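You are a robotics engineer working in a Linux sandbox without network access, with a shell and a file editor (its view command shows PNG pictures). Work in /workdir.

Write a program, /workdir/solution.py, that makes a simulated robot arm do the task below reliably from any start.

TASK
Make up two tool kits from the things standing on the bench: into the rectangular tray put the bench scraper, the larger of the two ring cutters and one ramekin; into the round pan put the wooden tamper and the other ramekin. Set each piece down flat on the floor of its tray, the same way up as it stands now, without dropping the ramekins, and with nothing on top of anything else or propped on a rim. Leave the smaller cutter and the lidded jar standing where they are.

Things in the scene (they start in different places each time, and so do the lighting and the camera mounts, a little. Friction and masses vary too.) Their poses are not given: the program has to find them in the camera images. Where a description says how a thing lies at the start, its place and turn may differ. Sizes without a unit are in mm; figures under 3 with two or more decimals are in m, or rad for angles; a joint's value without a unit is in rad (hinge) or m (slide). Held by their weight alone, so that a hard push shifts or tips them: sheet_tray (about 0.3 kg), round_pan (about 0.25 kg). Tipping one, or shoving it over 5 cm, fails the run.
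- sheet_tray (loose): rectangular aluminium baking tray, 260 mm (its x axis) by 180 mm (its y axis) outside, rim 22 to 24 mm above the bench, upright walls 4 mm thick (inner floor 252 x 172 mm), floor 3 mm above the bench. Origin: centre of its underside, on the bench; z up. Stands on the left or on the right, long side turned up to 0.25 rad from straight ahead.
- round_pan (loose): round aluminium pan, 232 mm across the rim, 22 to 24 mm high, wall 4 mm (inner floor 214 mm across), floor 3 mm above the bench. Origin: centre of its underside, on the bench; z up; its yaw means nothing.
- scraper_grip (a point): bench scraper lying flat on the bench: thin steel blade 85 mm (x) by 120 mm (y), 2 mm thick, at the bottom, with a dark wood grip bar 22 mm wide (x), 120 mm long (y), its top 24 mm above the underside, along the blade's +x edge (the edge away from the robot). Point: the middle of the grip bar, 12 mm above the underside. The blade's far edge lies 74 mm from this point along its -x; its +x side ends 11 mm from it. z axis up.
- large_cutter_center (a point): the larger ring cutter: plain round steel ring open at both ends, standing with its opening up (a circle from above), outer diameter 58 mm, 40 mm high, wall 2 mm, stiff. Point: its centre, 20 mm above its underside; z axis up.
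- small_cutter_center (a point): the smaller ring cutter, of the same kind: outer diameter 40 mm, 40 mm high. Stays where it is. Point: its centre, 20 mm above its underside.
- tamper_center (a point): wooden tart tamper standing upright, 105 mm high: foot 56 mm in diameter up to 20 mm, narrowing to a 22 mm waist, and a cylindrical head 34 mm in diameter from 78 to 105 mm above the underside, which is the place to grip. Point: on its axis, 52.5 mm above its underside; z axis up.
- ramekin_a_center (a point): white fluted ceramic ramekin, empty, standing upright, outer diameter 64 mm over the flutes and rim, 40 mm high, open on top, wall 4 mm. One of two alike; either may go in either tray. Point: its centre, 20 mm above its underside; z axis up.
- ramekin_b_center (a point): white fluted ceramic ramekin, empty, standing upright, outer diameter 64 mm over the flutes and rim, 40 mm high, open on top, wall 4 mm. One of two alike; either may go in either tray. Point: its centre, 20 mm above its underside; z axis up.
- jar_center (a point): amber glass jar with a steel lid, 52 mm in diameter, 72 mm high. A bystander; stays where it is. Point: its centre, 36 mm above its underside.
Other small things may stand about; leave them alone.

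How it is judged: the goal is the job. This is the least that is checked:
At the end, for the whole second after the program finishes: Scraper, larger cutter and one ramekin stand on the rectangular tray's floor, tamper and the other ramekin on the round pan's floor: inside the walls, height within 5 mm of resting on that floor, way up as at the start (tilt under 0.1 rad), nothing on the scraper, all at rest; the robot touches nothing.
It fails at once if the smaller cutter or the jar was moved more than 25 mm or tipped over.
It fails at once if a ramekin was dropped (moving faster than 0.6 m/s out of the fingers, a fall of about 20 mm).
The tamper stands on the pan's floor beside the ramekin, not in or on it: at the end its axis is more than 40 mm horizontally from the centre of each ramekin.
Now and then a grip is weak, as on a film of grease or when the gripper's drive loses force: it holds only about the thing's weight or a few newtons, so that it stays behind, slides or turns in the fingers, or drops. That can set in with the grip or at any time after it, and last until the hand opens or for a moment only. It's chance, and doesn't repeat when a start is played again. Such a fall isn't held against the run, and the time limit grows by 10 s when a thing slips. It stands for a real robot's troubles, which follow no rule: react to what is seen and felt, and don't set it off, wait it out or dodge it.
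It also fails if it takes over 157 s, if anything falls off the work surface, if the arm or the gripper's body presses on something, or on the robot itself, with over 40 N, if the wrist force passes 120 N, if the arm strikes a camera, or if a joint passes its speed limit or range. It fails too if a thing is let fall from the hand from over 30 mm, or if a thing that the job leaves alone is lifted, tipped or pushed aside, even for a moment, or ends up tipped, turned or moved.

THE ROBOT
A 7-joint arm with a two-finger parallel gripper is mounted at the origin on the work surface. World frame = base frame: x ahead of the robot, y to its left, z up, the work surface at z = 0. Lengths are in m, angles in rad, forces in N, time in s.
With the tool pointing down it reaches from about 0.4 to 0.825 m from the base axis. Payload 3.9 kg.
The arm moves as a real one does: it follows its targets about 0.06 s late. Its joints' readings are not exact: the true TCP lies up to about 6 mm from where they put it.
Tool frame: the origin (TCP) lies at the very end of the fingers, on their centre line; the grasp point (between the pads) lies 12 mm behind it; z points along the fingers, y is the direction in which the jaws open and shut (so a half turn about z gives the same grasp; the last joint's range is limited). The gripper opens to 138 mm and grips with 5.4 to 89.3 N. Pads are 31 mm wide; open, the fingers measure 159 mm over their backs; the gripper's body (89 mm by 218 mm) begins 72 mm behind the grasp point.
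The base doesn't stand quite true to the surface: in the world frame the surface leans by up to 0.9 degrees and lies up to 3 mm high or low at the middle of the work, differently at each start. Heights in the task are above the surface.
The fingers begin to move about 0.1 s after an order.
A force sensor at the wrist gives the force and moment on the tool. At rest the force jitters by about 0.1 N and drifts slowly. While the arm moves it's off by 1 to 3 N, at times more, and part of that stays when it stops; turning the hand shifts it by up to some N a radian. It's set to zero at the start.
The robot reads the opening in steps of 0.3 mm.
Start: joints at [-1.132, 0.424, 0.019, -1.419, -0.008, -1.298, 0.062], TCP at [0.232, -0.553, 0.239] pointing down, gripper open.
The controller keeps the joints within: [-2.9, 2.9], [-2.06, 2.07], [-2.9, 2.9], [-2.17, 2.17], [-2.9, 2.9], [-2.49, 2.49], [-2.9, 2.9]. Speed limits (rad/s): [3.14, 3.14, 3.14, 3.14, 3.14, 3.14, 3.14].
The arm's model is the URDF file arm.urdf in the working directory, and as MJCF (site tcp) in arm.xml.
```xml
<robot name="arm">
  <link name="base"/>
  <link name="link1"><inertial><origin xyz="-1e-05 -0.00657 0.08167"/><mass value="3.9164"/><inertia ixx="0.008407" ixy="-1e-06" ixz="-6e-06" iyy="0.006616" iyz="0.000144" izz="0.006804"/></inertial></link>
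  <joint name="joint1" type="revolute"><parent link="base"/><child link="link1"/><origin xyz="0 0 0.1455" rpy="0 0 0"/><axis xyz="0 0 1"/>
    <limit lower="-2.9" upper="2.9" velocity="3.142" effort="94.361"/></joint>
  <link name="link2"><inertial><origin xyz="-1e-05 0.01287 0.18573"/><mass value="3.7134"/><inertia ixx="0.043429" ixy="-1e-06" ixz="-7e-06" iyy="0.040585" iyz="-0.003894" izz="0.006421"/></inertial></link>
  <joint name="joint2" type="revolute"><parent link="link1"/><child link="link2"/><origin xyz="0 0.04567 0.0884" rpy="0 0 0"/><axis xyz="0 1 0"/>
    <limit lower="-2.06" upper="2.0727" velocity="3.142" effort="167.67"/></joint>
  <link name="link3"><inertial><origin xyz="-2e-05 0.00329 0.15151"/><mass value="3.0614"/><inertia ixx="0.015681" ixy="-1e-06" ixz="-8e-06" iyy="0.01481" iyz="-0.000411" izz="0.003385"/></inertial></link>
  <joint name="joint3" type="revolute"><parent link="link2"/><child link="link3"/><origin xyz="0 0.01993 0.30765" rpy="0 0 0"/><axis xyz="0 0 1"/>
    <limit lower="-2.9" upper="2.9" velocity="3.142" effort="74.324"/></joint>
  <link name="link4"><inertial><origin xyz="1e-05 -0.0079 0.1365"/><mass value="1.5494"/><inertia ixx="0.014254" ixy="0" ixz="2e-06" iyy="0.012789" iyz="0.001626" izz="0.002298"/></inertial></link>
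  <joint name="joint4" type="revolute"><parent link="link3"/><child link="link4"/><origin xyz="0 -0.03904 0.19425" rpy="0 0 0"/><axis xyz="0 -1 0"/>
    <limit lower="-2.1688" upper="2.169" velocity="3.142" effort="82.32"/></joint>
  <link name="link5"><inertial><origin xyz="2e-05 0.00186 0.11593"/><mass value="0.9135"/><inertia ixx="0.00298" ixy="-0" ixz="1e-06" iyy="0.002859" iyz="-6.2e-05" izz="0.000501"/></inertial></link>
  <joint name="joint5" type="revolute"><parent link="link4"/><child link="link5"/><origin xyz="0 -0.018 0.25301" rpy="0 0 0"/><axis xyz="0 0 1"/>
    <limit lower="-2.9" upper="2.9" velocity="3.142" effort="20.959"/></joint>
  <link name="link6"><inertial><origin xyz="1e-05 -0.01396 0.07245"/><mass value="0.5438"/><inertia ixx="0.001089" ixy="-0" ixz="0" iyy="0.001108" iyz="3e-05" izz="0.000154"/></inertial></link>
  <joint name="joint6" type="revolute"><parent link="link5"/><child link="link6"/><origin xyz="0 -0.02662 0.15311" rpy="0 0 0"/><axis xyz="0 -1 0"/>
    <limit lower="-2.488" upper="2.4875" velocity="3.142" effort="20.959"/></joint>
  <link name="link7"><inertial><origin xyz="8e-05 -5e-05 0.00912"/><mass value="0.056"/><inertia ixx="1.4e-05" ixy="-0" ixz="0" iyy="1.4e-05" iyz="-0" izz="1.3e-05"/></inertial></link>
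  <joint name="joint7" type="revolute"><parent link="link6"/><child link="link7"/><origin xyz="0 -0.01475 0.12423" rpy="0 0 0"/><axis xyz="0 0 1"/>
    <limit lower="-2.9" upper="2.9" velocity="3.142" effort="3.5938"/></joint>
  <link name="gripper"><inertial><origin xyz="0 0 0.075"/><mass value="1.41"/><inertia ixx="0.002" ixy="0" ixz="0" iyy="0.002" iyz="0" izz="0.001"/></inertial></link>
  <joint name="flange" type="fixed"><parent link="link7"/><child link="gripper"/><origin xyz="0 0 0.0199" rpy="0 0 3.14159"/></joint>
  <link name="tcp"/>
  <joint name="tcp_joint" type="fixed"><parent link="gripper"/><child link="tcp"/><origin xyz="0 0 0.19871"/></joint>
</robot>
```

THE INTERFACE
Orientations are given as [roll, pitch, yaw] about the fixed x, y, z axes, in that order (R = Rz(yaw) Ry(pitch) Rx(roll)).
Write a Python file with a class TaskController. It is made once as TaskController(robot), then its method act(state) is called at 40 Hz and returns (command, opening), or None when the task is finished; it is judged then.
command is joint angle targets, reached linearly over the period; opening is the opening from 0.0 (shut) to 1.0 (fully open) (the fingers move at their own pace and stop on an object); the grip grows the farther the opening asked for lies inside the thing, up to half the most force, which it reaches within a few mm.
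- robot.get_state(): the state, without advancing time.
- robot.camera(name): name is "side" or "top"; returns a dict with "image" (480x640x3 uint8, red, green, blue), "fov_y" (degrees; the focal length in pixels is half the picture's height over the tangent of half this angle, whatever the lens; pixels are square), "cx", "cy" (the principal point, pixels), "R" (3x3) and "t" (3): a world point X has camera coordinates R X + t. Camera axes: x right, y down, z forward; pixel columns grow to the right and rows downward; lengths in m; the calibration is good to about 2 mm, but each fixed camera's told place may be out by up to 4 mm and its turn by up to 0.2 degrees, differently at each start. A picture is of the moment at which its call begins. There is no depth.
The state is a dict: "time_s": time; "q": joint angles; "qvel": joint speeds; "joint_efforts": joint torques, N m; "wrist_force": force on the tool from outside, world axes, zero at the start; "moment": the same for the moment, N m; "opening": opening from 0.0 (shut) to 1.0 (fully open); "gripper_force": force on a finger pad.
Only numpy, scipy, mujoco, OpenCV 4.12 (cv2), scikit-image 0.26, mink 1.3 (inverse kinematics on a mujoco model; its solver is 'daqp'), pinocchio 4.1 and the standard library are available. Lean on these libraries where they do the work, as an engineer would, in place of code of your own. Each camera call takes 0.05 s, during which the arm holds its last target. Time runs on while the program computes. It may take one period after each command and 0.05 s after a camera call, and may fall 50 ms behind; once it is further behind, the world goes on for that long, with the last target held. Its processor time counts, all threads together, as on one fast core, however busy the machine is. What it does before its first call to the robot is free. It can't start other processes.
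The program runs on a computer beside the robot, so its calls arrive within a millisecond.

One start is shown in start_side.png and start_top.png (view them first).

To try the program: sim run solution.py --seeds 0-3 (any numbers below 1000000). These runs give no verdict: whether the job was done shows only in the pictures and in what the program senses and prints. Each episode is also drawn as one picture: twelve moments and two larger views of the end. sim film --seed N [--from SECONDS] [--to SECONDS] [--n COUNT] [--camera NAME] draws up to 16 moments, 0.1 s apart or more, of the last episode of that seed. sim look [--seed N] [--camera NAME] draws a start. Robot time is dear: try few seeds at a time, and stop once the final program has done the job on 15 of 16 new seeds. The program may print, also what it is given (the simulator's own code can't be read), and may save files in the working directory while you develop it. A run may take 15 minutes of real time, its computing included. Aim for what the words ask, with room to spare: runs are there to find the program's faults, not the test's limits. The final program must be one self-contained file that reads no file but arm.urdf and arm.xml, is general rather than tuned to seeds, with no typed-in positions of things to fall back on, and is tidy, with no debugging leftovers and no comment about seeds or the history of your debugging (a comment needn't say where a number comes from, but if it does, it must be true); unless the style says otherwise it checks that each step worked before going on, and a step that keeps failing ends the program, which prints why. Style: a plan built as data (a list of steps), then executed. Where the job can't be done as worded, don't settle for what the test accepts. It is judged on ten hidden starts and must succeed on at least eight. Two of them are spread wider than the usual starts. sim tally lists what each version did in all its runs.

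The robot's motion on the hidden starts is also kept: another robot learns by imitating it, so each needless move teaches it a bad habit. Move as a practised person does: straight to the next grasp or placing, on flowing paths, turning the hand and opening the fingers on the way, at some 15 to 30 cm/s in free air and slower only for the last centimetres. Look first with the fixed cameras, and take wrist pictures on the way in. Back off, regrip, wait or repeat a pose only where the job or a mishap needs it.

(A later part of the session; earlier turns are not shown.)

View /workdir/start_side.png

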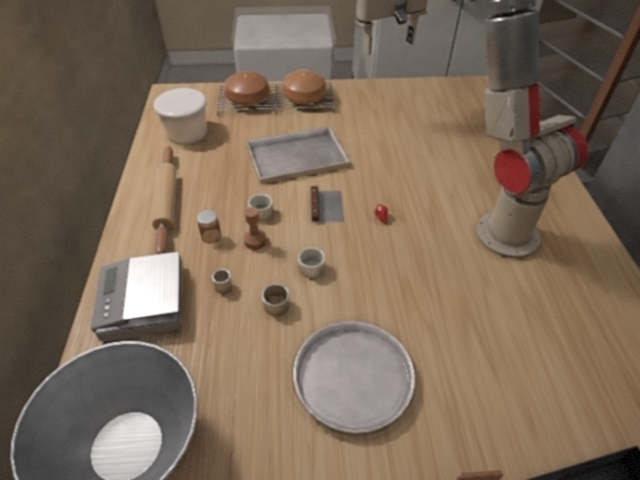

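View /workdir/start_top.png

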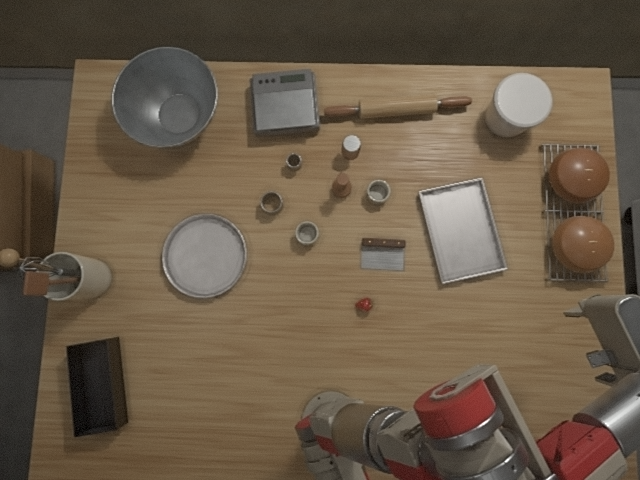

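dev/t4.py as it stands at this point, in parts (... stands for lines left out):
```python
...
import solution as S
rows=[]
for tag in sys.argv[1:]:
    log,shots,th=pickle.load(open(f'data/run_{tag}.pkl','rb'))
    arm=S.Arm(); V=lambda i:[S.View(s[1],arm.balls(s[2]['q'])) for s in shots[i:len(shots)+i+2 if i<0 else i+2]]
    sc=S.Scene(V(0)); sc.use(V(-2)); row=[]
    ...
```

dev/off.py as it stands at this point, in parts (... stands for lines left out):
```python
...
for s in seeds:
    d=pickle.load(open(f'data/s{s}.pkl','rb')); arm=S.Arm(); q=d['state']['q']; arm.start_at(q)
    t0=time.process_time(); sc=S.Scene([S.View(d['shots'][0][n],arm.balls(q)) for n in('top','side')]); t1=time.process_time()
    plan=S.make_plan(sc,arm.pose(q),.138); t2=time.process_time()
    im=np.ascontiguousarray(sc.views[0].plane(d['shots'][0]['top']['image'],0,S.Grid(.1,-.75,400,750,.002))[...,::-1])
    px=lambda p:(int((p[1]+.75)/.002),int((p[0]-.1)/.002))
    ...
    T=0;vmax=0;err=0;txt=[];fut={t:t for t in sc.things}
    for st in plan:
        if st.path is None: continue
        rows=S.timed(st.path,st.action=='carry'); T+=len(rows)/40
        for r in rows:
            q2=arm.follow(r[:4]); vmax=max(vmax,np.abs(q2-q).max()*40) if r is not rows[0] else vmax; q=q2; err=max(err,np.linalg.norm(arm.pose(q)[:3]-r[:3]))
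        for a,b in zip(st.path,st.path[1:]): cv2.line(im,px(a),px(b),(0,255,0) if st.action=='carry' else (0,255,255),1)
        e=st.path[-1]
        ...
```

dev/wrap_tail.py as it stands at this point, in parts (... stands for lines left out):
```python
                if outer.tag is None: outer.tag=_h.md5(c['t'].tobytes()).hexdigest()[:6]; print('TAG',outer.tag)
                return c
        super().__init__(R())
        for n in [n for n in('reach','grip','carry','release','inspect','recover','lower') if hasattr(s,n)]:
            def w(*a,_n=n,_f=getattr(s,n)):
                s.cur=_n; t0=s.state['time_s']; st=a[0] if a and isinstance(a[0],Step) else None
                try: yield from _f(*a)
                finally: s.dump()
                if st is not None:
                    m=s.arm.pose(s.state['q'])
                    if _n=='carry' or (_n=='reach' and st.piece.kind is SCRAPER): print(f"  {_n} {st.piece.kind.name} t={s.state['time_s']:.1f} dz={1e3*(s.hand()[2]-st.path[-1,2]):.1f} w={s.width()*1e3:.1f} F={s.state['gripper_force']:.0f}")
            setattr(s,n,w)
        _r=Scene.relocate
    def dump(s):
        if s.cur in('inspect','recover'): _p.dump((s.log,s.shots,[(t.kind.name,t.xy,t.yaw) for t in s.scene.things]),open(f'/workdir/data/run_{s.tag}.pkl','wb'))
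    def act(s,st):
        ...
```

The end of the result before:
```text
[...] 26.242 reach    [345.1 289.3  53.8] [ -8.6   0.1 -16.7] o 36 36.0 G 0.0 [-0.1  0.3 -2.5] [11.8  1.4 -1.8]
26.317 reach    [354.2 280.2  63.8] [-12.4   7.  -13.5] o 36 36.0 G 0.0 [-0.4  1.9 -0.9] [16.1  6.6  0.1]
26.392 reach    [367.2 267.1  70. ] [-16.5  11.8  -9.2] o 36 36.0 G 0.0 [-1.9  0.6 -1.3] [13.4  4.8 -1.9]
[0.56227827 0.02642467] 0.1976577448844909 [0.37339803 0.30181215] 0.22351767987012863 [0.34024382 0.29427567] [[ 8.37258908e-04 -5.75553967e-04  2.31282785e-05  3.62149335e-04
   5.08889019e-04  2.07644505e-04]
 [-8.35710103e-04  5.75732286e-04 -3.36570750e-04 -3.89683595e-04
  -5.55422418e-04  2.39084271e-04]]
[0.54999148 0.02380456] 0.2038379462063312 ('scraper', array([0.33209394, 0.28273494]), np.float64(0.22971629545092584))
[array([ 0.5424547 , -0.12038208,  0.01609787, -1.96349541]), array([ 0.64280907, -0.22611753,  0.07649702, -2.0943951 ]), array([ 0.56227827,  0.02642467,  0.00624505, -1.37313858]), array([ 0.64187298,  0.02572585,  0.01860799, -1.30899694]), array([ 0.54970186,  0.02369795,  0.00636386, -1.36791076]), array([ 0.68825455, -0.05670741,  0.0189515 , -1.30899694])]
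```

```bash
cd /workdir; python - <<'E'
s=open('solution.py').read()
def rep(a,b):
    global s
    assert s.count(a)==1,(s.count(a),a); s=s.replace(a,b)
rep("JAW_GAPS = (0.012, 0.009) ","JAW_GAPS = (0.016, 0.012, 0.009) ")
rep("RELEASE_GAP = 0.007","RELEASE_GAP = 0.010")
rep("min(room, gap + 0.008))","min(room, gap + 0.004))")
rep("""        self.elbow.set_target(q)
""","""        self.elbow.set_target(q)
        self.recent = deque([q] * 3, maxlen=3)
        self.trim = np.zeros(len(q))
""")
rep('''    def follow(self, pose):
        """Joint targets for the next period."""
        self.solve(self.commanded, pose, DT / 2)
        return self.solve(self.commanded, pose, DT / 2)
''','''    def follow(self, pose, q):
        """Joint targets for the next period, trimmed against what play and friction add to the arm's usual lag."""
        error = np.clip(self.recent[0] - q, -0.012, 0.012)
        self.trim += 0.3 * (error - self.trim)
        self.solve(self.commanded, pose, DT / 2)
        self.recent.append(self.solve(self.commanded, pose, DT / 2))
        return self.recent[-1] + self.trim
''')
rep("self.arm.follow(self.pose),","self.arm.follow(self.pose, state['q']),")
rep("self.held_width + RELEASE_GAP)\n        if self.width() <= self.held_width + RELEASE_GAP:","self.held_width + 0.006)\n        if self.width() <= self.held_width + 0.006:")
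rep("if score < thing.kind.least_score:\n            return False","if score < thing.kind.least_score*.5:\n            return False")
open('solution.py','w').write(s)
E
sed -i 's/arm.follow(r\[:4\])/arm.follow(r[:4],arm.recent[0])/' dev/off.py
cat > dev/lat.py <<'E'
import sys,pickle,numpy as np
for tag in sys.argv[1:]:
    log,shots,th=pickle.load(open(f'data/run_{tag}.pkl','rb'))
    c=np.array([l[2] for l in log]);m=np.array([l[3] for l in log]);cur=[l[0] for l in log]
    e=np.linalg.norm(m[3:,:2]-c[:-3,:2],axis=1)*1e3; e=np.r_[0,0,0,e]
    out={}
    for i in range(1,len(log)):
        if cur[i]!=cur[i-1] and cur[i] in('grip','release'):
            j=i
            while m[j,2]<m[i,2]+.028: j-=1
            k=i
            while k<len(m)-1 and m[k,2]<m[i,2]+.028: k+=1
            out.setdefault(cur[i],[]).append(f'{e[j:i].max():.0f}/{e[i+(6 if cur[i]=="grip" else 2)]:.0f}/{e[i:k].max():.0f}')
    q=np.array([l[1]['q'] for l in log])
    print(tag,out,'rms',e.std().round(1),e.mean().round(1),'acc',(np.diff(m[:,:3],2,axis=0)*1600).std().round(2),'Fz',np.diff([l[1]['wrist_force'][2] for l in log]).std().round(2))
E
sh dev/go.sh 2-3 | tee dev/last.txt; python dev/lat.py 0b640e 0d0b3c $(grep TAG dev/last.txt | awk '{print $2}')
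```

```text
seed 2: ran (34.22 s, 1.27 s of it while the program computed)
  peaks (forces smoothed over 0.04 s; joint_speed as a share of its limit): {'wrist_N': 16.08, 'joint_speed': 0.67}
  printed:
    TAG b1e1df
      reach scraper t=4.4 dz=0.0 w=53.9 F=0
      carry scraper t=7.4 dz=2.1 w=21.9 F=82
      carry ramekin t=12.4 dz=1.2 w=60.2 F=45
      carry ramekin t=17.8 dz=11.5 w=60.9 F=44
      carry tamper t=22.1 dz=-0.4 w=33.7 F=44
      carry large cutter t=26.7 dz=33.8 w=57.9 F=44
      seen scraper n=17 score 2.32/1.4 off [ 7.8 25.8]
      seen ramekin n=17 score 1.39/1.2 off [-7.6  7. ]
      seen ramekin n=17 score 1.26/1.2 off [-3.7 14.4]
      seen tamper n=17 score 2.44/1.25 off [0.5 2.6]
      seen large cutter n=17 score 0.48/0.65 off [20.5 11.4]
      reach scraper t=30.4 dz=0.0 w=53.9 F=0
      carry scraper t=31.2 dz=42.8 w=21.9 F=62
      seen scraper n=17 score 2.19/1.4 off [-13.7  -7.5]
      seen ramekin n=17 score 1.40/1.2 off [-0.1 -0.1]
      seen ramekin n=17 score 1.29/1.2 off [-1.6  2.3]
      seen tamper n=17 score 2.48/1.25 off [-0.  0.]
      seen large cutter n=17 score 0.53/0.65 off [0.6 1.7]
    Both kits are made up.
seed 3: ran (29.32 s, 1.05 s of it while the program computed)
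  peaks (forces smoothed over 0.04 s; joint_speed as a share of its limit): {'wrist_N': 14.91, 'joint_speed': 0.5}
  printed:
    TAG 7f553e
      carry ramekin t=5.9 dz=-0.6 w=59.9 F=45
      reach scraper t=8.3 dz=-0.0 w=54.1 F=6
      carry scraper t=10.9 dz=1.4 w=21.9 F=40
      carry large cutter t=16.2 dz=3.1 w=57.7 F=44
      carry ramekin t=20.8 dz=2.4 w=62.2 F=45
      carry tamper t=26.2 dz=5.4 w=33.0 F=45
      seen scraper n=17 score 2.19/1.4 off [-2.6 -8.3]
      seen ramekin n=17 score 1.46/1.2 off [ 0.1 -1.2]
      seen ramekin n=17 score 1.42/1.2 off [14.5 24.1]
      seen tamper n=17 score 2.17/1.25 off [-3.1  7.9]
      seen large cutter n=17 score 0.82/0.65 off [ 0.2 -3.4]
    Both kits are made up.
seed 2 drawn, picture: /workdir/pics/film_30_2.png
seed 3 drawn, picture: /workdir/pics/film_30_3.png
2 run
0b640e {'grip': ['7/1/10', '9/1/7', '10/2/10', '8/1/7', '5/1/7'], 'release': ['10/3/10', '4/2/8', '4/1/7', '9/1/8', '13/1/9']} rms 3.1 4.1 acc 0.56 Fz 1.02
0d0b3c {'grip': ['6/4/9', '9/2/8', '8/2/8', '13/1/7', '8/4/10', '13/1/7'], 'release': ['4/3/8', '3/1/7', '6/3/4', '5/0/9', '5/1/8']} rms 2.8 3.7 acc 0.56 Fz 1.16
b1e1df {'grip': ['14/5/13', '19/17/17', '17/14/20', '18/14/19', '16/16/19', '6/3/7'], 'release': ['15/10/16', '19/15/19', '17/9/19', '16/6/16', '15/14/18', '7/5/16']} rms 4.9 7.9 acc 2.05 Fz 1.88
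7f553e {'grip': ['12/5/15', '9/3/11', '14/9/16', '18/15/19', '20/18/18'], 'release': ['12/6/13', '11/2/11', '13/6/14', '15/11/14', '13/5/13']} rms 4.1 7.4 acc 1.79 Fz 2.09
```

```bash
cd /workdir; sim tally | tail -3; cat > dev/t6.py <<'E'
import sys,pickle,numpy as np,cv2; sys.path.insert(0,'.')
import solution as S
for tag in sys.argv[1:]:
    log,shots,th=pickle.load(open(f'data/run_{tag}.pkl','rb'))
    arm=S.Arm(); sc=S.Scene([S.View(s[1],arm.balls(s[2]['q'])) for s in shots[:2]])
    print(tag,[round(1e3*(b[3][2]-sc.height(b[3][:2])-.002),1) for a,b in zip(log,log[1:]) if a[0]=='reach' and b[0]=='grip' and b[4]<.012])
E
python dev/t6.py 0b640e 0d0b3c b1e1df 7f553e; python dev/t4.py b1e1df 7f553e
```

View /workdir/pics/o.png

```text
version 4, dev/logged.py: 2 runs, on seeds 0-1; peak wrist force 8 N, highest fall 0 mm, largest shift of a thing to be left alone 0 mm
version 5, dev/logged.py: 2 runs, on seeds 2-3; peak wrist force 16 N, highest fall 22 mm, largest shift of a thing to be left alone 11 mm
The program as it stands hasn't run.
0b640e [np.float64(4.6)]
0d0b3c [np.float64(2.0), np.float64(2.2)]
b1e1df [np.float64(3.3), np.float64(3.5)]
7f553e [np.float64(0.5)]
```

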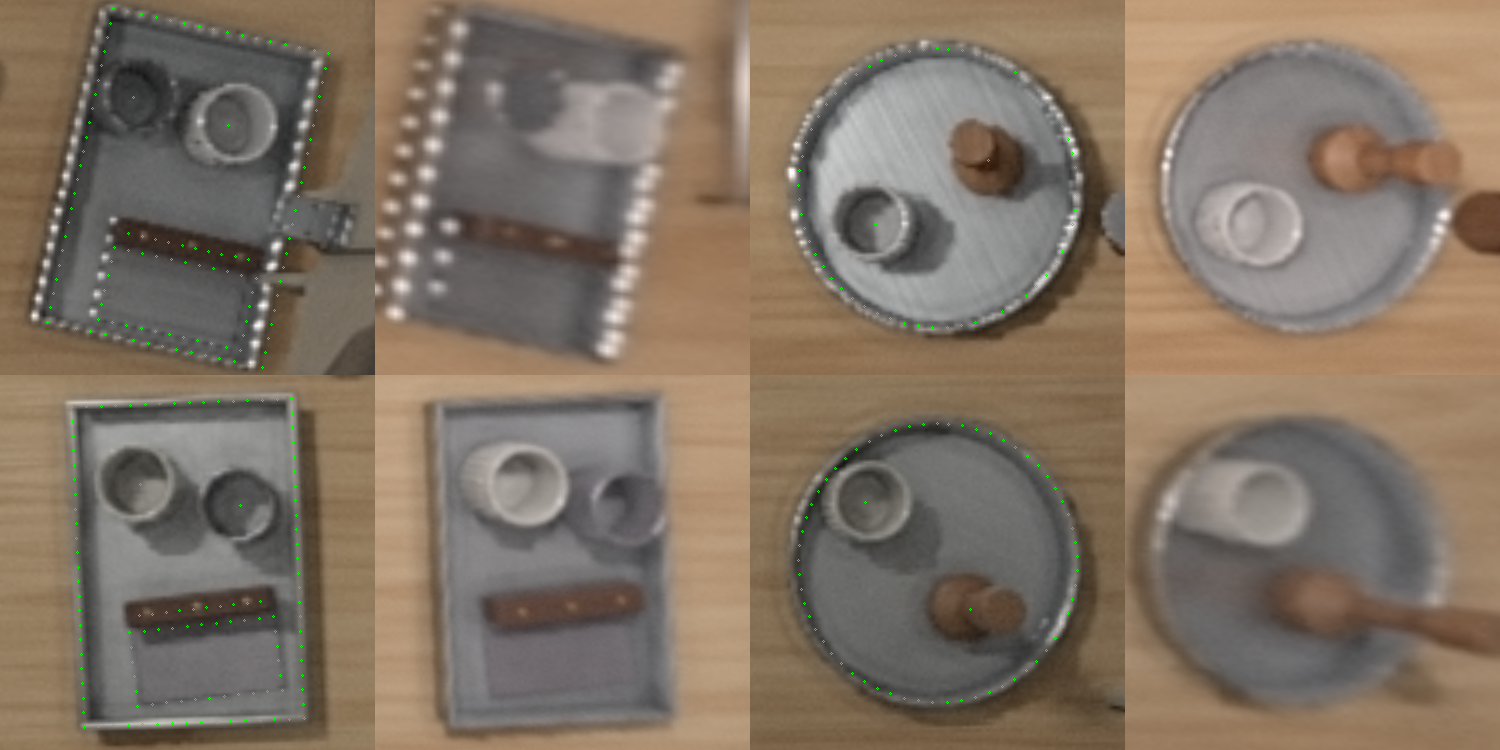

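```bash
cd /workdir; python - <<'E'
s=open('solution.py').read()
def rep(a,b):
    global s
    assert s.count(a)==1,(s.count(a),a); s=s.replace(a,b)
def between(a,b,new):
    global s
    i=s.index(a); j=s.index(b,i) if b else len(s); s=s[:i]+new+s[j:]
rep("""        self.recent = deque([q] * 3, maxlen=3)
        self.trim = np.zeros(len(q))
""","")
between("    def follow(self","    def joints_for",'''    def follow(self, pose):
        """Joint targets for the next period."""
        self.solve(self.commanded, pose, DT / 2)
        return self.solve(self.commanded, pose, DT / 2)

''')
between("SPEED, ACCELERATION =","\n\n# ------",'''SPEED = 0.28
ACCELERATION = 1.0
TURN_RADIUS = 0.14          # metres of path that one radian of turn counts for
TOUCH_SPEED = 0.025
TOUCH_ZONE = 0.008          # a touchdown is felt for from this far above where it is expected ...
OVERTRAVEL = 0.012          # ... to this far below
TOUCH_FORCE = 2.5
BUMP_FORCE = 9.0            # the same at speed, where the sensor is noisier
FIRM_GRIP = 22.0            # half of what a sound grip gives

SIDE_MARGIN, TOP_MARGIN = 0.016, 0.018
RISE, RUN = 0.04, 0.07      # height and length of the rounded corners of a route
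JAW_GAPS = (0.016, 0.012, 0.009)    # between pad and piece on the way down, as the room allows
RELEASE_GAP = 0.010
SQUEEZE = 0.012             # how far inside the piece the jaws are asked to close
LOOK_HEIGHT = 0.2
MAX_TRIES = 4
''')
rep("    least_score: float\n","    least_score: float      # of a fair match on the bench\n    least_score_inside: float = 1.0     # the same in a tray, where being grey tells nothing\n")
rep("1.45, tuple(np.linspace(-0.48, 0.48, 13)), ((TRAY_RIM, 0.002),))","1.4, yaws=tuple(np.linspace(-0.48, 0.48, 13)), solids=((TRAY_RIM, 0.002),))")
rep("1.4, tuple(np.linspace(-1.12, 1.12, 15)), ((BAR, 0.011), (BLADE, 0.002)), width=0.022, grip_height=0.004)",
    "1.4, 1.2, tuple(np.linspace(-1.12, 1.12, 15)), ((BAR, 0.011), (BLADE, 0.002)), width=0.022, grip_height=0.010)")
rep("1.2, width=0.064,","1.25, 0.35, width=0.062,")
rep("1.25, solids=((Outline(0.105","1.2, 1.4, solids=((Outline(0.105")
rep("cutter_cues(0.029), 0.65, width","cutter_cues(0.029), 0.65, 0.3, width")
between("class Mishap","# ------",'''class Mishap(Exception):
    """A step did not work. If `between_jaws`, the piece stands where the hand has just set it."""

    def __init__(self, reason, piece=None, between_jaws=False):
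        super().__init__(reason)
        self.piece, self.between_jaws = piece, between_jaws


''')
between("    def match(self","class Scene",'''    def match(self, cues, grid, yaws, on_bench=1.0):
        """How well a thing at each yaw and cell fits the picture. Being grey counts only on the bench."""
        score = np.zeros((len(yaws), grid.rows, grid.columns), np.float32)
        for cue in cues:
            banks = [kernels(cue.test, cue.outline, yaw, grid.cell) for yaw in yaws]
            layers = self.layers(cue, grid.grown(len(banks[0][0]) // 2))
            weight = cue.weight * (on_bench if cue.channel == 'grey' else 1.0)
            for total, bank in zip(score, banks):
                for layer, kernel in zip(layers, bank):
                    total += weight * cv2.matchTemplate(layer, kernel, cv2.TM_CCORR)
        return score

    def refine(self, thing, on_bench=1.0):
        """The thing where its outlines fit this picture best."""
        grid = Grid.around(thing.xy, 0.014, 0.002)
        yaws = thing.yaw + np.linspace(-0.09, 0.09, 7) if len(thing.kind.yaws) > 1 else [0.0]
        cues = [cue for cue in thing.kind.cues if cue.test != 'fill']
        xy, yaw, _ = best_pose(self.match(cues, grid, yaws, on_bench), grid, yaws)
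        return replace(thing, xy=xy, yaw=yaw)


''')
rep("def layers(self, cue, z, grid)","def layers(self, cue, grid)")
rep("self.channels[cue.channel], z, grid","self.channels[cue.channel], cue.outline.z, grid")
rep("self.channels[channel], z, grid","self.channels[channel], cue.outline.z, grid")
rep("""            thing, score = self.search(kind, WORK_AREA, kind.yaws, self.things)
            if score < kind.least_score:
""","""            thing = self.search(kind, WORK_AREA, kind.yaws, self.things)
            if not thing:
""")
between("    def search(self","    def calibrate",'''    def search(self, kind, grid, yaws, others, containers=()):
        """The best match for a kind of thing on ground that the others leave free, or None if it is poor."""
        points = grid.points()
        free = np.linalg.norm(points, axis=-1) < REACH[1]
        for other in others:
            free &= other.distance(points) > 0.01
        on_bench = np.ones_like(free)
        for container in containers:
            on_bench &= container.distance(points) > 0

        top, side = (view.match(kind.cues, grid, yaws, on_bench) for view in self.views)
        seen_top, seen_side = (view.visible(kind.footprint.z / 2, grid) for view in self.views)
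        side = np.array([cv2.dilate(s, np.ones((3, 3))) for s in side])     # the cameras disagree a little
        score = (top + side * seen_side) / (1 + seen_side) * seen_top * free
        xy, yaw, best = best_pose(score / np.where(on_bench, kind.least_score, kind.least_score_inside), grid, yaws)
        if best < 1:
            return None
        return self.views[0].refine(Thing(kind, xy, yaw), all(c.distance(xy) > 0 for c in containers))

''')
between("    def container_of","# ------",'''    def container_of(self, thing):
        return next((container for container in self.containers.values() if container.holds(thing)), None)

    def on_a_rim(self, piece):
        return not self.container_of(piece) and any(piece.gap_to(c) < -0.003 for c in self.containers.values())

    def follow_up(self, thing, radius):
        """Look for the thing within the radius of where it is thought to be; say whether it was found."""
        loose = thing in self.pieces
        others = [other for other in self.things if loose and other is not thing and other.kind not in KITS]
        yaws = [thing.yaw + yaw for yaw in thing.kind.yaws]
        grid = Grid.around(thing.xy, radius, WORK_AREA.cell)
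        found = self.search(thing.kind, grid, yaws, others, self.containers.values() if loose else ())
        if found:
            thing.xy, thing.yaw = found.xy, found.yaw
            thing.z = FLOOR if loose and self.container_of(thing) else 0.0
        return bool(found)

    def update(self, views, lost=None):
        """Take in new pictures; return the pieces that were not found. What the arm hides is taken to stay."""
        self.use(views)
        missing = [lost] if lost else []
        for thing in self.things:
            in_view = views[0].visible(0.02, Grid.around(thing.xy, 0.03, 0.01)).all()
            if in_view and thing is not lost and not self.follow_up(thing, 0.024) and thing in self.pieces:
                missing.append(thing)
        return [piece for piece in missing if not (self.follow_up(piece, 0.08) or self.follow_up(piece, 0.3))]


''')
rep("""        across = turned(container.xy / np.linalg.norm(container.xy), np.pi / 2)
        return Thing(kind, container.xy + 0.048 * outward * across, z=FLOOR)""",
"""        offset = (np.clip(REACH[0] - np.linalg.norm(container.xy), 0, 0.02), 0.05 * outward)
        return Thing(kind, container.xy + turned(offset, bearing(container.xy)), z=FLOOR)""")
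rep("class Outline(",'''def bearing(xy):
    return np.arctan2(xy[..., 1], xy[..., 0])


def nearest_turn(yaw, reference):
    return reference + (yaw - reference + np.pi) % (2 * np.pi) - np.pi


class Outline(''')
rep("def choose_order(scene, hand_xy):\n    \"\"\"The (piece, target) pairs still to do, in the order with the least travel and the most room for the hand.\"\"\"",
    "def choose_order(scene, hand_xy, between_jaws):\n    \"\"\"The (piece, target) pairs still to do, in the order with the least travel and the most room for the hand.\"\"\"")
rep("            cost = 5.0 * len(order)\n","            cost = 5.0 * len(order) + 3.0 * (between_jaws in order[1:])\n")
between("def nearest_turn(yaw, reference):\n    return reference + (yaw - reference + np.pi) % (2 * np.pi) - np.pi\n\n\ndef wrist","# ---------------------------------------------------------------- doing",'''def wrist_allows(pose):
    return np.abs(pose[..., 3] - bearing(pose)) < WRIST_RANGE


def choose_poses(piece, target, picks, discs, hand):
    """The grasp and the set-down pose with the most room and the least turning of the hand."""
    kind = piece.kind
    poses = np.array([grasp.pose for grasp in picks])
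    poses[:, 3] = nearest_turn(poses[:, 3], bearing(piece.xy))
    if kind is SCRAPER:
        turn = nearest_turn(target.yaw - piece.yaw, 0)
        places = np.c_[target.xy + turned(poses[:, :2] - piece.xy, turn), poses[:, 2], poses[:, 3] + turn]
        cost = np.where(np.eye(len(poses)), 4 * np.linalg.norm(poses[:, :2] - piece.xy, axis=1), np.inf)
    else:
        places = np.array([[*target.xy, 0, nearest_turn(yaw, bearing(target.xy))] for yaw in HAND_YAWS])
        cost = 0.05 * np.abs(places[:, 3] - poses[:, None, 3])
    places[:, 2] = target.z + kind.grip_height
    place_rooms = clearances(hand_parts(kind.width + 2 * RELEASE_GAP), places, discs)
    cost += 0.5 * shortfall(place_rooms) + 100 * ~wrist_allows(places)
    cost += (shortfall(np.array([grasp.room for grasp in picks])) + 100 * ~wrist_allows(poses)
             + 0.04 * np.abs(poses[:, 3] - hand[3]))[:, None]
    i, j = np.unravel_index(cost.argmin(), cost.shape)
    return picks[i]._replace(pose=poses[i]), places[j]


def way_out(piece, discs, close):
    """A small shift that takes the piece away from the obstacles, if any is that close."""
    shifts = np.vstack([[0, 0], turned([0.009, 0], np.linspace(0, 2 * np.pi, 16, endpoint=False))])
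    gaps = (piece.distance(discs[:, :2] - shifts[:, None]) - discs[:, 2]).min(1, initial=1)
    return shifts[0] if gaps[0] > close else shifts[gaps.argmax()]


def as_load(piece, grasp):
    """The piece's footprint in the frame of the hand that holds it."""
    load = piece.kind.footprint._replace(z=-piece.kind.grip_height)
    x, y = turned(piece.xy + turned([load.x, 0], piece.yaw) - grasp[:2], -grasp[3])
    return load._replace(half_x=load.half_y, half_y=load.half_x, x=x, y=y)


@dataclass
class Step:
    action: str                         # the TaskController method that carries it out
    piece: Optional[Thing] = None
    path: Optional[np.ndarray] = None   # see route()
    target: Optional[Thing] = None      # the piece as it is to stand


def look_steps(scene, arm, hand, opening, discs, points, lost=None):
    """Go to the nearest pose from which the arm hides none of the points from above, and look."""
    spots = [turned([radius, 0], angle) for radius in (0.4, 0.48) for angle in np.linspace(-1.32, 1.32, 23)]
    for xy in sorted(spots, key=lambda spot: np.linalg.norm(spot - hand[:2])):
        goal = np.r_[xy, LOOK_HEIGHT, np.clip(hand[3], bearing(xy) - WRIST_RANGE, bearing(xy) + WRIST_RANGE)]
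        if not scene.views[0].hides(arm.balls(arm.joints_for(goal)), points):
            break
    return [Step('withdraw', path=route(hand, goal, (opening, opening), discs)), Step('inspect', lost)]


def make_plan(scene, arm, hand, opening, between_jaws=None):
    """The steps that take the scene as it is now to two finished kits; none if they are finished."""
    steps = []
    future = {thing: thing for thing in scene.things}
    for piece, target in choose_order(scene, hand[:2], between_jaws):
        kind = piece.kind
        discs = obstacles(scene, [there for thing, there in future.items() if thing is not piece])
        regrip = piece is between_jaws and not steps
        picks = [Grasp(np.r_[hand[:2], piece.z + kind.grip_height, hand[3]], opening, RELEASE_GAP)] if regrip \\
            else grasps(piece, discs)
        grasp, place = choose_poses(piece, target, picks, discs, hand)
        if grasp.room < 0 and not scene.on_a_rim(piece):
            raise Mishap(f'there is no room for the fingers around the {kind.name}')

        # Closing jaws centre the piece, so a grasp set off along their line draws it away from a close neighbour.
        shift = way_out(piece, discs, 0.012)
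        jaw_line = turned([0, 1], grasp.pose[3])
        along = 0.6 * (shift @ jaw_line) * jaw_line
        pick = grasp.pose + np.r_[along, 0, 0]
        clear = grasp.pose + np.r_[shift, 0.5 * np.linalg.norm(shift), 0]

        if regrip:
            reach = np.c_[[hand, pick], [opening, opening]]
        else:
            reach = route(hand, pick, (opening, grasp.opening), np.vstack([discs, piece.discs()]))
        carry = route(clear, place, (kind.width, kind.width), discs, as_load(piece, grasp.pose))
        steps += [Step('reach', piece, reach),
                  Step('grip', piece),
                  Step('carry', piece, np.vstack([np.r_[pick, kind.width], carry]), target),
                  Step('release', piece)]
        hand, opening, future[piece] = place, kind.width + 2 * RELEASE_GAP, target
    if steps or between_jaws:
        tops = np.vstack([future[piece].discs()[:, [0, 1, 3]] for piece in scene.pieces])
        steps += look_steps(scene, arm, hand, opening, obstacles(scene, future.values()), tops)
    return steps


def search_plan(scene, arm, hand, opening, lost, radius):
    """The steps to find a piece that is somewhere within the radius of where it was last known."""
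    whereabouts = Outline(lost.kind.footprint.z, radius).discs(0.001)[:, [0, 1, 3]] + np.r_[lost.xy, 0]
    discs = np.vstack([obstacles(scene, scene.things), [*lost.xy, 0.08, lost.kind.footprint.z]])
    return look_steps(scene, arm, hand, opening, discs, np.vstack([whereabouts, [*lost.xy, 0]]), lost)


def timed(path, slow_length):
    """The path sampled once a period at a smooth pace, the last `slow_length` of it at touching speed."""
    metric = np.array([1, 1, 1, TURN_RADIUS, 0])
    knots = np.r_[0, np.cumsum(np.linalg.norm(np.diff(path, axis=0) * metric, axis=1) + 1e-7)]
    s, ds = np.linspace(0, knots[-1], int(knots[-1] / 0.002) + 8, retstep=True)
    rows = np.stack([np.interp(s, knots, column) for column in path.T], 1)

    heading = uniform_filter1d(np.gradient(rows * metric, ds, axis=0), 11, axis=0, mode='nearest')
    curvature = np.linalg.norm(np.gradient(heading, ds, axis=0), axis=1)
    arriving = (TOUCH_SPEED ** 2 if slow_length else 0) + 0.6 * ACCELERATION * np.maximum(s[-1] - s - slow_length, 0)
    squared = np.min([np.full_like(s, SPEED ** 2), 1.2 * ACCELERATION / (curvature + 1e-6),
                      0.8 * ACCELERATION * s, arriving], 0)
    squared[-1] = 0
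    gain = 2 * ACCELERATION * s
    squared = np.minimum.accumulate(squared - gain) + gain
    squared = np.minimum.accumulate((squared + gain)[::-1])[::-1] - gain
    speed = np.sqrt(np.maximum(squared, 0))

    times = np.r_[0, np.cumsum(2 * ds / (speed[1:] + speed[:-1]))]
    progress = uniform_filter1d(np.interp(np.arange(-DT, times[-1] + 2.5 * DT, DT), times, s), 3, mode='nearest')[2:]
    return np.stack([np.interp(progress, s, column) for column in rows.T], 1)


''')
rep("for yaw in np.linspace(-np.pi, np.pi, 48, endpoint=False)]","for yaw in HAND_YAWS]")
rep("\n\n\ndef hand_parts","\nHAND_YAWS = np.linspace(-np.pi, np.pi, 48, endpoint=False)\n\n\ndef hand_parts")
rep("""        x, y, z = frame.translation()
        return np.array([x, y, z, nearest_turn(frame.rotation().compute_yaw_radians(), np.arctan2(y, x))])""",
"""        position = frame.translation()
        return np.r_[position, nearest_turn(frame.rotation().compute_yaw_radians(), bearing(position))]""")
rep("""        self.scratch.update(self.commanded.q)
        for _ in range(6):""","""        \"\"\"Joint angles for a pose, roughly.\"\"\"
        self.scratch.update(np.r_[bearing(pose), self.elbow.target_q[1:6], bearing(pose) - pose[3]])
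        for _ in range(3):""")
between("class TaskController",None,'''class TaskController:
    def __init__(self, robot):
        self.robot = robot
        self.arm = Arm()
        self.state = self.scene = None
        self.pose, self.opening = None, STROKE      # as commanded
        self.held_width = None
        self.program = self.run()

    def act(self, state):
        self.state = state
        try:
            next(self.program)
        except StopIteration:
            return None
        return self.arm.follow(self.pose), float(np.clip(self.opening / STROKE, 0, 1))

    def run(self):
        """The whole job. This and the steps it calls yield once a period, with pose and opening set."""
        self.arm.start_at(self.state['q'])
        self.pose = self.arm.pose(self.state['q'])
        tries = Counter()
        try:
            self.scene = Scene(self.look())
            plan = self.replan()
            while plan:
                try:
                    for step in plan:
                        if step.piece and step.action in ('reach', 'inspect'):
                            tries[step.action, step.piece] += 1
                            if tries[step.action, step.piece] > MAX_TRIES:
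                                print(f'Giving up: {MAX_TRIES} tries to {step.action} the {step.piece.kind.name} failed.')
                                return
                        yield from getattr(self, step.action)(step)
                except Mishap as mishap:
                    print(f'{self.state["time_s"]:.1f} s: {mishap}')
                    plan = yield from self.recover(mishap, wider=step.action == 'inspect')
                else:
                    plan = self.replan()
            print('Both kits are made up.')
        except Mishap as mishap:
            print(f'Giving up: {mishap}.')

    def replan(self, between_jaws=None):
        return make_plan(self.scene, self.arm, self.hand(), self.opening, between_jaws)

    def recover(self, mishap, wider):
        """Open the jaws and return a plan: to grip again on the spot, or else to look for the piece."""
        piece = mishap.piece
        self.opening = max(self.opening, piece.kind.width + 2 * RELEASE_GAP)
        yield from self.wait(0.6, lambda: self.width() > self.opening - 0.008)
        if mishap.between_jaws:
            return self.replan(piece)
        return search_plan(self.scene, self.arm, self.hand(), self.opening, piece, 0.25 if wider else 0.07)

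    # Senses

    def hand(self):
        """The commanded pose, with z above the bench."""
        return self.pose - [0, 0, self.scene.height(self.pose[:2]), 0]

    def width(self):
        return self.state['opening'] * STROKE

    def grip_is_firm(self):
        return self.state['gripper_force'] > FIRM_GRIP

    def look(self):
        balls = self.arm.balls(self.state['q'])
        return [View(self.robot.camera(name), balls) for name in ('top', 'side')]

    # Motions

    def wait(self, seconds, until):
        for _ in range(round(seconds / DT)):
            if until():
                break
            yield

    def move(self, path, slow_length=0.0, stop_if=lambda ahead: False):
        """Follow a path until it ends ('end'), the hand meets something on its way down ('contact'),
        or stop_if(the pose at which the hand could stop) holds ('stopped')."""
        path = path.copy()
        path[:, 2] += self.scene.height(path[:, :2])
        path[0, :4] = self.pose
        forces = deque(maxlen=10)
        for row in timed(path, slow_length):
            stride = row[:4] - self.pose
            self.pose = row[:4]
            if self.held_width is None:
                self.opening = row[4]
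            yield
            forces.append(self.state['wrist_force'][2])
            sinking = -stride[2] / DT
            if sinking > 0 and np.linalg.norm(row[:2] - path[-1, :2]) < 0.004:
                if forces[-1] - np.median(forces) > (TOUCH_FORCE if sinking < 1.5 * TOUCH_SPEED else BUMP_FORCE):
                    self.pose[2] = self.arm.pose(self.state['q'])[2]
                    return 'contact'
            periods = int(np.linalg.norm(stride[:3]) / DT / (ACCELERATION * DT))
            if stop_if(self.pose + stride * periods / 2):
                for share in np.linspace(1, 0, periods + 2)[1:-1]:
                    self.pose = self.pose + share * stride
                    yield
                return 'stopped'
        return 'end'

    def set_down(self, piece, path, slow_length=TOUCH_ZONE, stop_if=lambda ahead: False):
        """Take the held piece along a path and on down until it stands; return as move() does."""
        def gone():
            return self.width() < self.held_width - 0.004

        path = np.vstack([path, path[-1] - [0, 0, OVERTRAVEL, 0, 0]])
        outcome = yield from self.move(path, slow_length + OVERTRAVEL, lambda ahead: gone() or stop_if(ahead))
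        if gone():
            self.let_go_of(piece, self.carried(piece, self.arm.pose(self.state['q'])))
            raise Mishap(f'the {piece.kind.name} slipped out of the fingers', piece)
        return outcome

    def straight(self, *poses):
        """A path from where the hand is through the poses."""
        return np.c_[[self.hand(), *poses], np.full(len(poses) + 1, self.opening)]

    def carried(self, piece, pose):
        """The held piece as it would stand on the bench below the hand at that pose."""
        turn = pose[3] - self.grasp[3]
        return Thing(piece.kind, pose[:2] + turned(piece.xy - self.grasp[:2], turn),
                     piece.yaw + turn if piece.kind is SCRAPER else 0.0)

    def let_go_of(self, piece, there):
        piece.xy, piece.yaw = there.xy, there.yaw
        piece.z = FLOOR if self.scene.container_of(piece) else 0.0
        self.held_width = None

    # Steps

    def reach(self, step):
        """Bring the open jaws down around the piece."""
        if (yield from self.move(step.path)) == 'contact':
            if self.hand()[2] - step.path[-1, 2] > 0.008 and not self.scene.on_a_rim(step.piece):
                raise Mishap(f'the fingers met something on the way to the {step.piece.kind.name}', step.piece)
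            yield from self.move(self.straight(self.hand() + [0, 0, 0.004, 0]))

    def grip(self, step):
        kind = step.piece.kind
        self.opening = kind.width - SQUEEZE
        yield from self.wait(0.6, lambda: self.grip_is_firm() and self.width() < kind.width + 0.004)
        if abs(self.width() - kind.width) > 0.006:
            raise Mishap(f'the jaws closed to {1000 * self.width():.0f} mm on the {kind.name}', step.piece)
        if not self.grip_is_firm():
            raise Mishap(f'the grip on the {kind.name} is weak', step.piece, between_jaws=True)
        self.held_width, self.grasp = self.width(), self.hand()

    def carry(self, step):
        """Take the piece to its slot and lower it until it stands."""
        piece, kind, goal = step.piece, step.piece.kind, step.path[-1, :4]
        others = [thing for thing in self.scene.things if thing is not piece]
        discs = obstacles(self.scene, others)

        def weak_over_free_ground(ahead):
            if self.grip_is_firm():
                return False
            below = self.carried(piece, ahead)
            return np.linalg.norm(below.xy - piece.xy) < 0.005 or (
                np.min(below.distance(discs[:, :2]) - discs[:, 2]) > 0.012 and not self.scene.container_of(below))

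        outcome = yield from self.set_down(piece, step.path, stop_if=weak_over_free_ground)
        if outcome == 'stopped':
            x, y, _, yaw = self.hand()
            yield from self.set_down(piece, self.straight([x, y, kind.grip_height, yaw]))
            self.let_go_of(piece, self.carried(piece, self.hand()))
            raise Mishap(f'the grip on the {kind.name} went weak', piece, between_jaws=True)

        early = self.hand()[2] - goal[2]
        if early > TOUCH_ZONE + 0.002:
            # It has slid down in the fingers, or it stands on something: feel again, away from anything that high.
            shift = np.r_[way_out(step.target, discs[np.abs(discs[:, 3] - FLOOR - early) < 0.008], 0.03), 0, 0]
            lifted = self.hand() + [0, 0, 0.005, 0]
            yield from self.set_down(piece, self.straight(lifted, lifted + shift, goal + shift), early + 0.005)
            if self.hand()[2] - goal[2] > kind.footprint.z - kind.grip_height + 0.004:
                yield from self.set_down(piece, step.path[::-1][1:])
                self.let_go_of(piece, piece)
                raise Mishap(f'something is in the place meant for the {kind.name}', piece)

    def release(self, step):
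        clear = self.held_width + 0.006
        self.let_go_of(step.piece, self.carried(step.piece, self.hand()))
        self.opening = step.piece.kind.width + 2 * RELEASE_GAP
        yield from self.wait(0.8, lambda: self.width() > clear)
        if self.width() <= clear:
            raise Mishap(f'the jaws did not open from the {step.piece.kind.name}', step.piece)

    def withdraw(self, step):
        yield from self.move(step.path)

    def inspect(self, step):
        """See where everything stands now; the step's piece, if it has one, may be anywhere."""
        yield
        for piece in self.scene.update(self.look(), step.piece):
            raise Mishap(f'the {piece.kind.name} is not to be seen standing upright', piece)
''')
rep("        self.held_width = None\n        self.program","        self.grasp = self.held_width = None         # pose and opening with which a piece was gripped\n        self.program")
open('solution.py','w').write(s)

s=open('dev/wrap_tail.py').read()
s=s[:s.index('_search=')]+'''_bp=best_pose; _last=[0]
def best_pose(score,grid,yaws):
    r=_bp(score,grid,yaws)
    if grid.cell>.003: _last[0]=r[2]
    return r
_fu=Scene.follow_up
def _f(self,t,r):
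    xy=t.xy; ok=_fu(self,t,r)
    if t in self.pieces or not ok or np.linalg.norm(t.xy-xy)>.004: print(f'  seen {t.kind.name} r={r} score {_last[0]:.2f} off {((t.xy-xy)*1e3).round(1)}')
    return ok
Scene.follow_up=_f
'''
s=s.replace("try: yield from _f(*a)","try: r=yield from _f(*a)").replace("def w(*a,","def w(*a,**k):\n                return w2(*a,**k)\n            def w(*a,") if 0 else s
s=s.replace("'inspect','recover','lower')","'withdraw','inspect')").replace(" or (_n=='reach' and st.piece.kind is SCRAPER)","").replace("finally: s.dump()","finally: pass").replace("        _r=Scene.relocate\n","")
open('dev/wrap_tail.py','w').write(s)
E
sed -i "s/arm.follow(r\[:4\],arm.recent\[0\])/arm.follow(r[:4])/; s/S.make_plan(sc,arm.pose/S.make_plan(sc,arm,arm.pose/; s/S.timed(st.path,st.action=='carry')/S.timed(st.path,.008*(st.action=='carry'))/" dev/off.py; python dev/off.py "range(24)"
```

```text
0 see 0.80 plan 0.27 T 28.7 v 1.1 err 0.0 [-0.  9.  0.] 1464 ram h235 y-1.3 c27 > h63 y-1.3 c16 tam h136 y-1.3 c9 > h123 y-1.3 c48 ram h118 y-1.2 c9 > h69 y-1.2 c19 scr h82 y-1.9 c9 > h69 y-1.8 c42 lar h83 y-0.8 c8 > h82 y-1.8 c22 > h200 y-1.8 c10
1 see 0.78 plan 0.26 T 28.4 v 1.1 err 0.0 [ 5.  1. -2.] 1503 ram h230 y-2.0 c19 > h64 y-2.2 c17 tam h115 y-2.2 c8 > h126 y-2.2 c53 ram h136 y-0.5 c9 > h64 y-0.8 c15 scr h78 y-1.4 c8 > h63 y-1.3 c37 lar h77 y-1.3 c8 > h82 y-1.3 c27 > h200 y-1.3 c10
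2 see 0.79 plan 0.31 T 28.6 v 1.6 err 0.1 [ 3.  0. -3.] 1502 scr h238 y-1.5 c29 > h65 y-1.8 c29 ram h69 y-1.7 c8 > h63 y-1.7 c17 ram h82 y-1.2 c8 > h76 y-1.2 c25 tam h114 y-0.4 c8 > h125 y-0.4 c27 lar h113 y-1.7 c9 > h81 y-1.7 c22 > h200 y-1.7 c10
3 see 0.76 plan 0.27 T 27.1 v 1.3 err 0.0 [15. -2. -9.] 1492 ram h232 y-2.2 c39 > h69 y-2.2 c23 scr h74 y-1.5 c8 > h62 y-1.5 c37 lar h78 y-1.2 c8 > h78 y-1.6 c17 ram h86 y-1.0 c10 > h80 y-1.0 c14 tam h117 y-1.0 c9 > h142 y-1.0 c46 > h200 y-1.0 c10
4 see 0.74 plan 0.30 T 27.9 v 1.6 err 0.1 [-2.  1.  0.] 1456 ram h232 y-2.5 c16 > h63 y-2.4 c18 tam h130 y-2.4 c8 > h128 y-2.4 c42 scr h146 y-1.3 c10 > h70 y-1.8 c28 lar h72 y-1.8 c8 > h78 y-1.8 c27 ram h84 y-0.9 c10 > h81 y-1.3 c15 > h200 y-1.3 c9
5 see 0.76 plan 0.29 T 27.9 v 1.2 err 1.2 [ 4. 10. -3.] 1596 scr h235 y-1.5 c18 > h71 y-1.7 c37 tam h145 y-1.4 c8 > h123 y-1.4 c30 ram h146 y-1.0 c10 > h68 y-0.9 c19 ram h67 y-0.8 c9 > h82 y-1.7 c19 lar h89 y-1.7 c9 > h64 y-1.7 c17 > h200 y-1.7 c10
6 see 0.76 plan 0.31 T 28.6 v 1.4 err 0.0 [ 5. -2. -3.] 1405 tam h230 y-0.8 c19 > h123 y-0.8 c30 scr h145 y-1.7 c10 > h123 y-1.6 c25 ram h81 y-2.4 c8 > h64 y-1.7 c18 ram h80 y-2.2 c9 > h76 y-2.2 c17 lar h73 y-1.7 c8 > h78 y-1.7 c22 > h200 y-1.7 c10
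7 see 0.76 plan 0.27 T 27.8 v 1.2 err 0.0 [10.  8. -6.] 1440 scr h232 y-2.1 c16 > h71 y-1.7 c16 lar h69 y-1.6 c8 > h78 y-1.7 c22 tam h115 y-1.7 c9 > h123 y-1.7 c55 ram h144 y-1.0 c10 > h69 y-1.0 c19 ram h63 y-1.2 c8 > h101 y-1.2 c15 > h200 y-1.2 c8
8 see 0.77 plan 0.31 T 29.2 v 1.2 err 0.0 [ 2. -1. -1.] 1358 scr h238 y-2.0 c45 > h62 y-1.4 c37 tam h118 y-1.4 c8 > h122 y-1.4 c66 ram h120 y-1.7 c8 > h70 y-1.2 c19 lar h85 y-1.0 c9 > h63 y-1.4 c19 ram h93 y-1.4 c9 > h83 y-1.4 c21 > h200 y-1.4 c8
9 see 0.77 plan 0.26 T 28.9 v 1.2 err 0.0 [-2. -2. -0.] 1479 ram h235 y-2.1 c25 > h62 y-2.1 c27 ram h83 y-0.9 c7 > h164 y-0.9 c16 tam h117 y-0.9 c9 > h127 y-0.9 c33 lar h145 y-1.2 c10 > h83 y-1.2 c21 scr h66 y-1.5 c9 > h62 y-1.4 c27 > h200 y-1.4 c8
10 see 0.77 plan 0.30 T 28.5 v 1.5 err 0.0 [ 1.  2. -2.] 1512 ram h232 y0.3 c22 > h62 y0.9 c22 lar h75 y1.3 c8 > h64 y1.4 c20 tam h145 y0.7 c9 > h127 y0.7 c24 ram h119 y1.2 c8 > h81 y1.2 c22 scr h83 y1.8 c9 > h75 y1.4 c18 > h200 y1.4 c8
11 see 0.76 plan 0.24 T 26.9 v 1.1 err 0.0 [ 6. -2. -4.] 1357 ram h235 y-2.1 c45 > h63 y-2.1 c26 tam h116 y-2.1 c8 > h126 y-2.1 c49 scr h117 y-2.0 c10 > h64 y-1.8 c34 ram h84 y-1.8 c8 > h108 y-1.8 c20 lar h91 y-1.8 c9 > h77 y-1.8 c16 > h200 y-1.8 c9
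12 see 0.74 plan 0.28 T 29.8 v 0.9 err 0.0 [ 7. -4. -4.] 1440 tam h229 y-1.2 c25 > h123 y-1.2 c27 scr h137 y-1.2 c10 > h64 y-1.7 c38 ram h81 y-1.7 c8 > h62 y-1.7 c18 ram h79 y-0.9 c9 > h69 y-0.9 c19 lar h79 y-1.7 c9 > h114 y-1.7 c27 > h200 y-1.7 c9
13 see 0.74 plan 0.29 T 28.3 v 0.9 err 0.0 [-2. -2.  1.] 1533 tam h235 y-1.2 c36 > h123 y-1.2 c36 ram h119 y-0.9 c9 > h70 y-0.9 c19 scr h64 y-1.6 c8 > h65 y-1.7 c39 ram h97 y-1.7 c8 > h63 y-1.7 c19 lar h92 y-1.7 c9 > h77 y-1.7 c17 > h200 y-1.7 c10
14 see 0.79 plan 0.34 T 29.1 v 1.1 err 0.0 [ 9. -2. -5.] 1432 ram h230 y-2.1 c30 > h63 y-2.1 c26 tam h117 y-2.1 c8 > h126 y-2.1 c40 scr h119 y-1.9 c10 > h62 y-1.4 c37 lar h79 y-1.6 c8 > h63 y-1.4 c17 ram h82 y-2.2 c9 > h82 y-1.4 c24 > h200 y-1.4 c9
15 see 0.78 plan 0.28 T 31.1 v 0.8 err 0.0 [ 5. 11. -4.] 1312 tam h230 y-1.2 c36 > h123 y-1.2 c36 scr h118 y-1.2 c9 > h63 y-1.8 c37 ram h82 y-1.0 c8 > h87 y-1.0 c18 lar h94 y-1.8 c8 > h81 y-1.8 c22 ram h63 y-1.8 c10 > h95 y-1.8 c20 > h200 y-1.8 c9
16 see 0.78 plan 0.26 T 27.5 v 1.5 err 0.0 [ 4. -5. -2.] 1439 ram h235 y-2.1 c18 > h63 y-2.1 c18 tam h117 y-2.1 c8 > h126 y-2.1 c51 lar h118 y-1.7 c9 > h76 y-1.7 c22 ram h73 y-1.8 c9 > h78 y-1.8 c26 scr h66 y-1.1 c8 > h64 y-1.7 c19 > h200 y-1.5 c8
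17 see 0.77 plan 0.28 T 29.0 v 0.9 err 0.0 [ 8.  1. -3.] 1527 ram h235 y-1.2 c20 > h125 y-1.2 c17 lar h67 y-1.4 c9 > h78 y-1.4 c23 tam h141 y-2.4 c10 > h123 y-2.4 c32 ram h135 y-2.6 c10 > h70 y-2.6 c23 scr h74 y-1.5 c8 > h65 y-1.6 c22 > h200 y-1.6 c8
18 see 0.76 plan 0.28 T 27.4 v 0.9 err 0.0 [11.  2. -7.] 1557 scr h229 y-1.4 c16 > h64 y-1.8 c16 ram h79 y-1.8 c8 > h63 y-1.8 c17 ram h83 y-2.1 c9 > h63 y-2.1 c22 tam h113 y-2.1 c8 > h128 y-2.1 c52 lar h120 y-1.8 c10 > h81 y-1.8 c27 > h200 y-1.8 c9
19 see 0.73 plan 0.26 T 29.5 v 1.2 err 0.0 [ 3.  8. -1.] 1375 ram h230 y-2.1 c19 > h63 y-1.8 c20 tam h117 y-1.8 c8 > h123 y-1.8 c46 scr h120 y-1.9 c8 > h71 y-1.8 c22 ram h81 y-1.0 c8 > h76 y-1.0 c19 lar h82 y-1.7 c9 > h92 y-1.7 c18 > h200 y-1.7 c10
20 see 0.74 plan 0.29 T 30.4 v 1.0 err 0.0 [ 6. -4. -4.] 1460 scr h232 y-1.9 c44 > h62 y-1.6 c36 ram h84 y-1.0 c8 > h63 y-1.0 c16 tam h146 y-1.0 c9 > h136 y-1.0 c62 ram h118 y-0.9 c9 > h68 y-0.9 c20 lar h83 y-2.2 c9 > h95 y-1.6 c17 > h200 y-1.6 c10
21 see 0.74 plan 0.27 T 27.8 v 0.8 err 0.0 [-1.  5.  1.] 1391 tam h230 y-1.2 c52 > h123 y-1.2 c52 ram h146 y-1.0 c10 > h68 y-1.0 c19 lar h72 y-1.6 c8 > h64 y-1.7 c22 scr h77 y-1.6 c9 > h62 y-1.8 c35 ram h68 y-2.0 c8 > h82 y-1.8 c24 > h200 y-1.8 c9
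22 see 0.73 plan 0.26 T 26.4 v 1.1 err 0.0 [ 0. -1. -1.] 1508 ram h230 y-2.1 c32 > h63 y-2.1 c27 tam h116 y-2.1 c9 > h127 y-2.1 c46 lar h118 y-1.7 c9 > h82 y-1.7 c23 scr h65 y-1.3 c10 > h64 y-1.5 c31 ram h78 y-1.6 c8 > h96 y-1.6 c20 > h200 y-1.6 c9
23 see 0.75 plan 0.29 T 28.1 v 1.1 err 0.0 [ 4. -2. -2.] 1451 ram h230 y-1.4 c28 > h108 y-1.2 c25 tam h115 y-0.7 c8 > h127 y-0.7 c26 scr h144 y-1.5 c10 > h64 y-1.8 c16 ram h79 y-1.7 c8 > h63 y-1.7 c18 lar h72 y-1.7 c8 > h82 y-1.7 c27 > h200 y-1.7 c10
```

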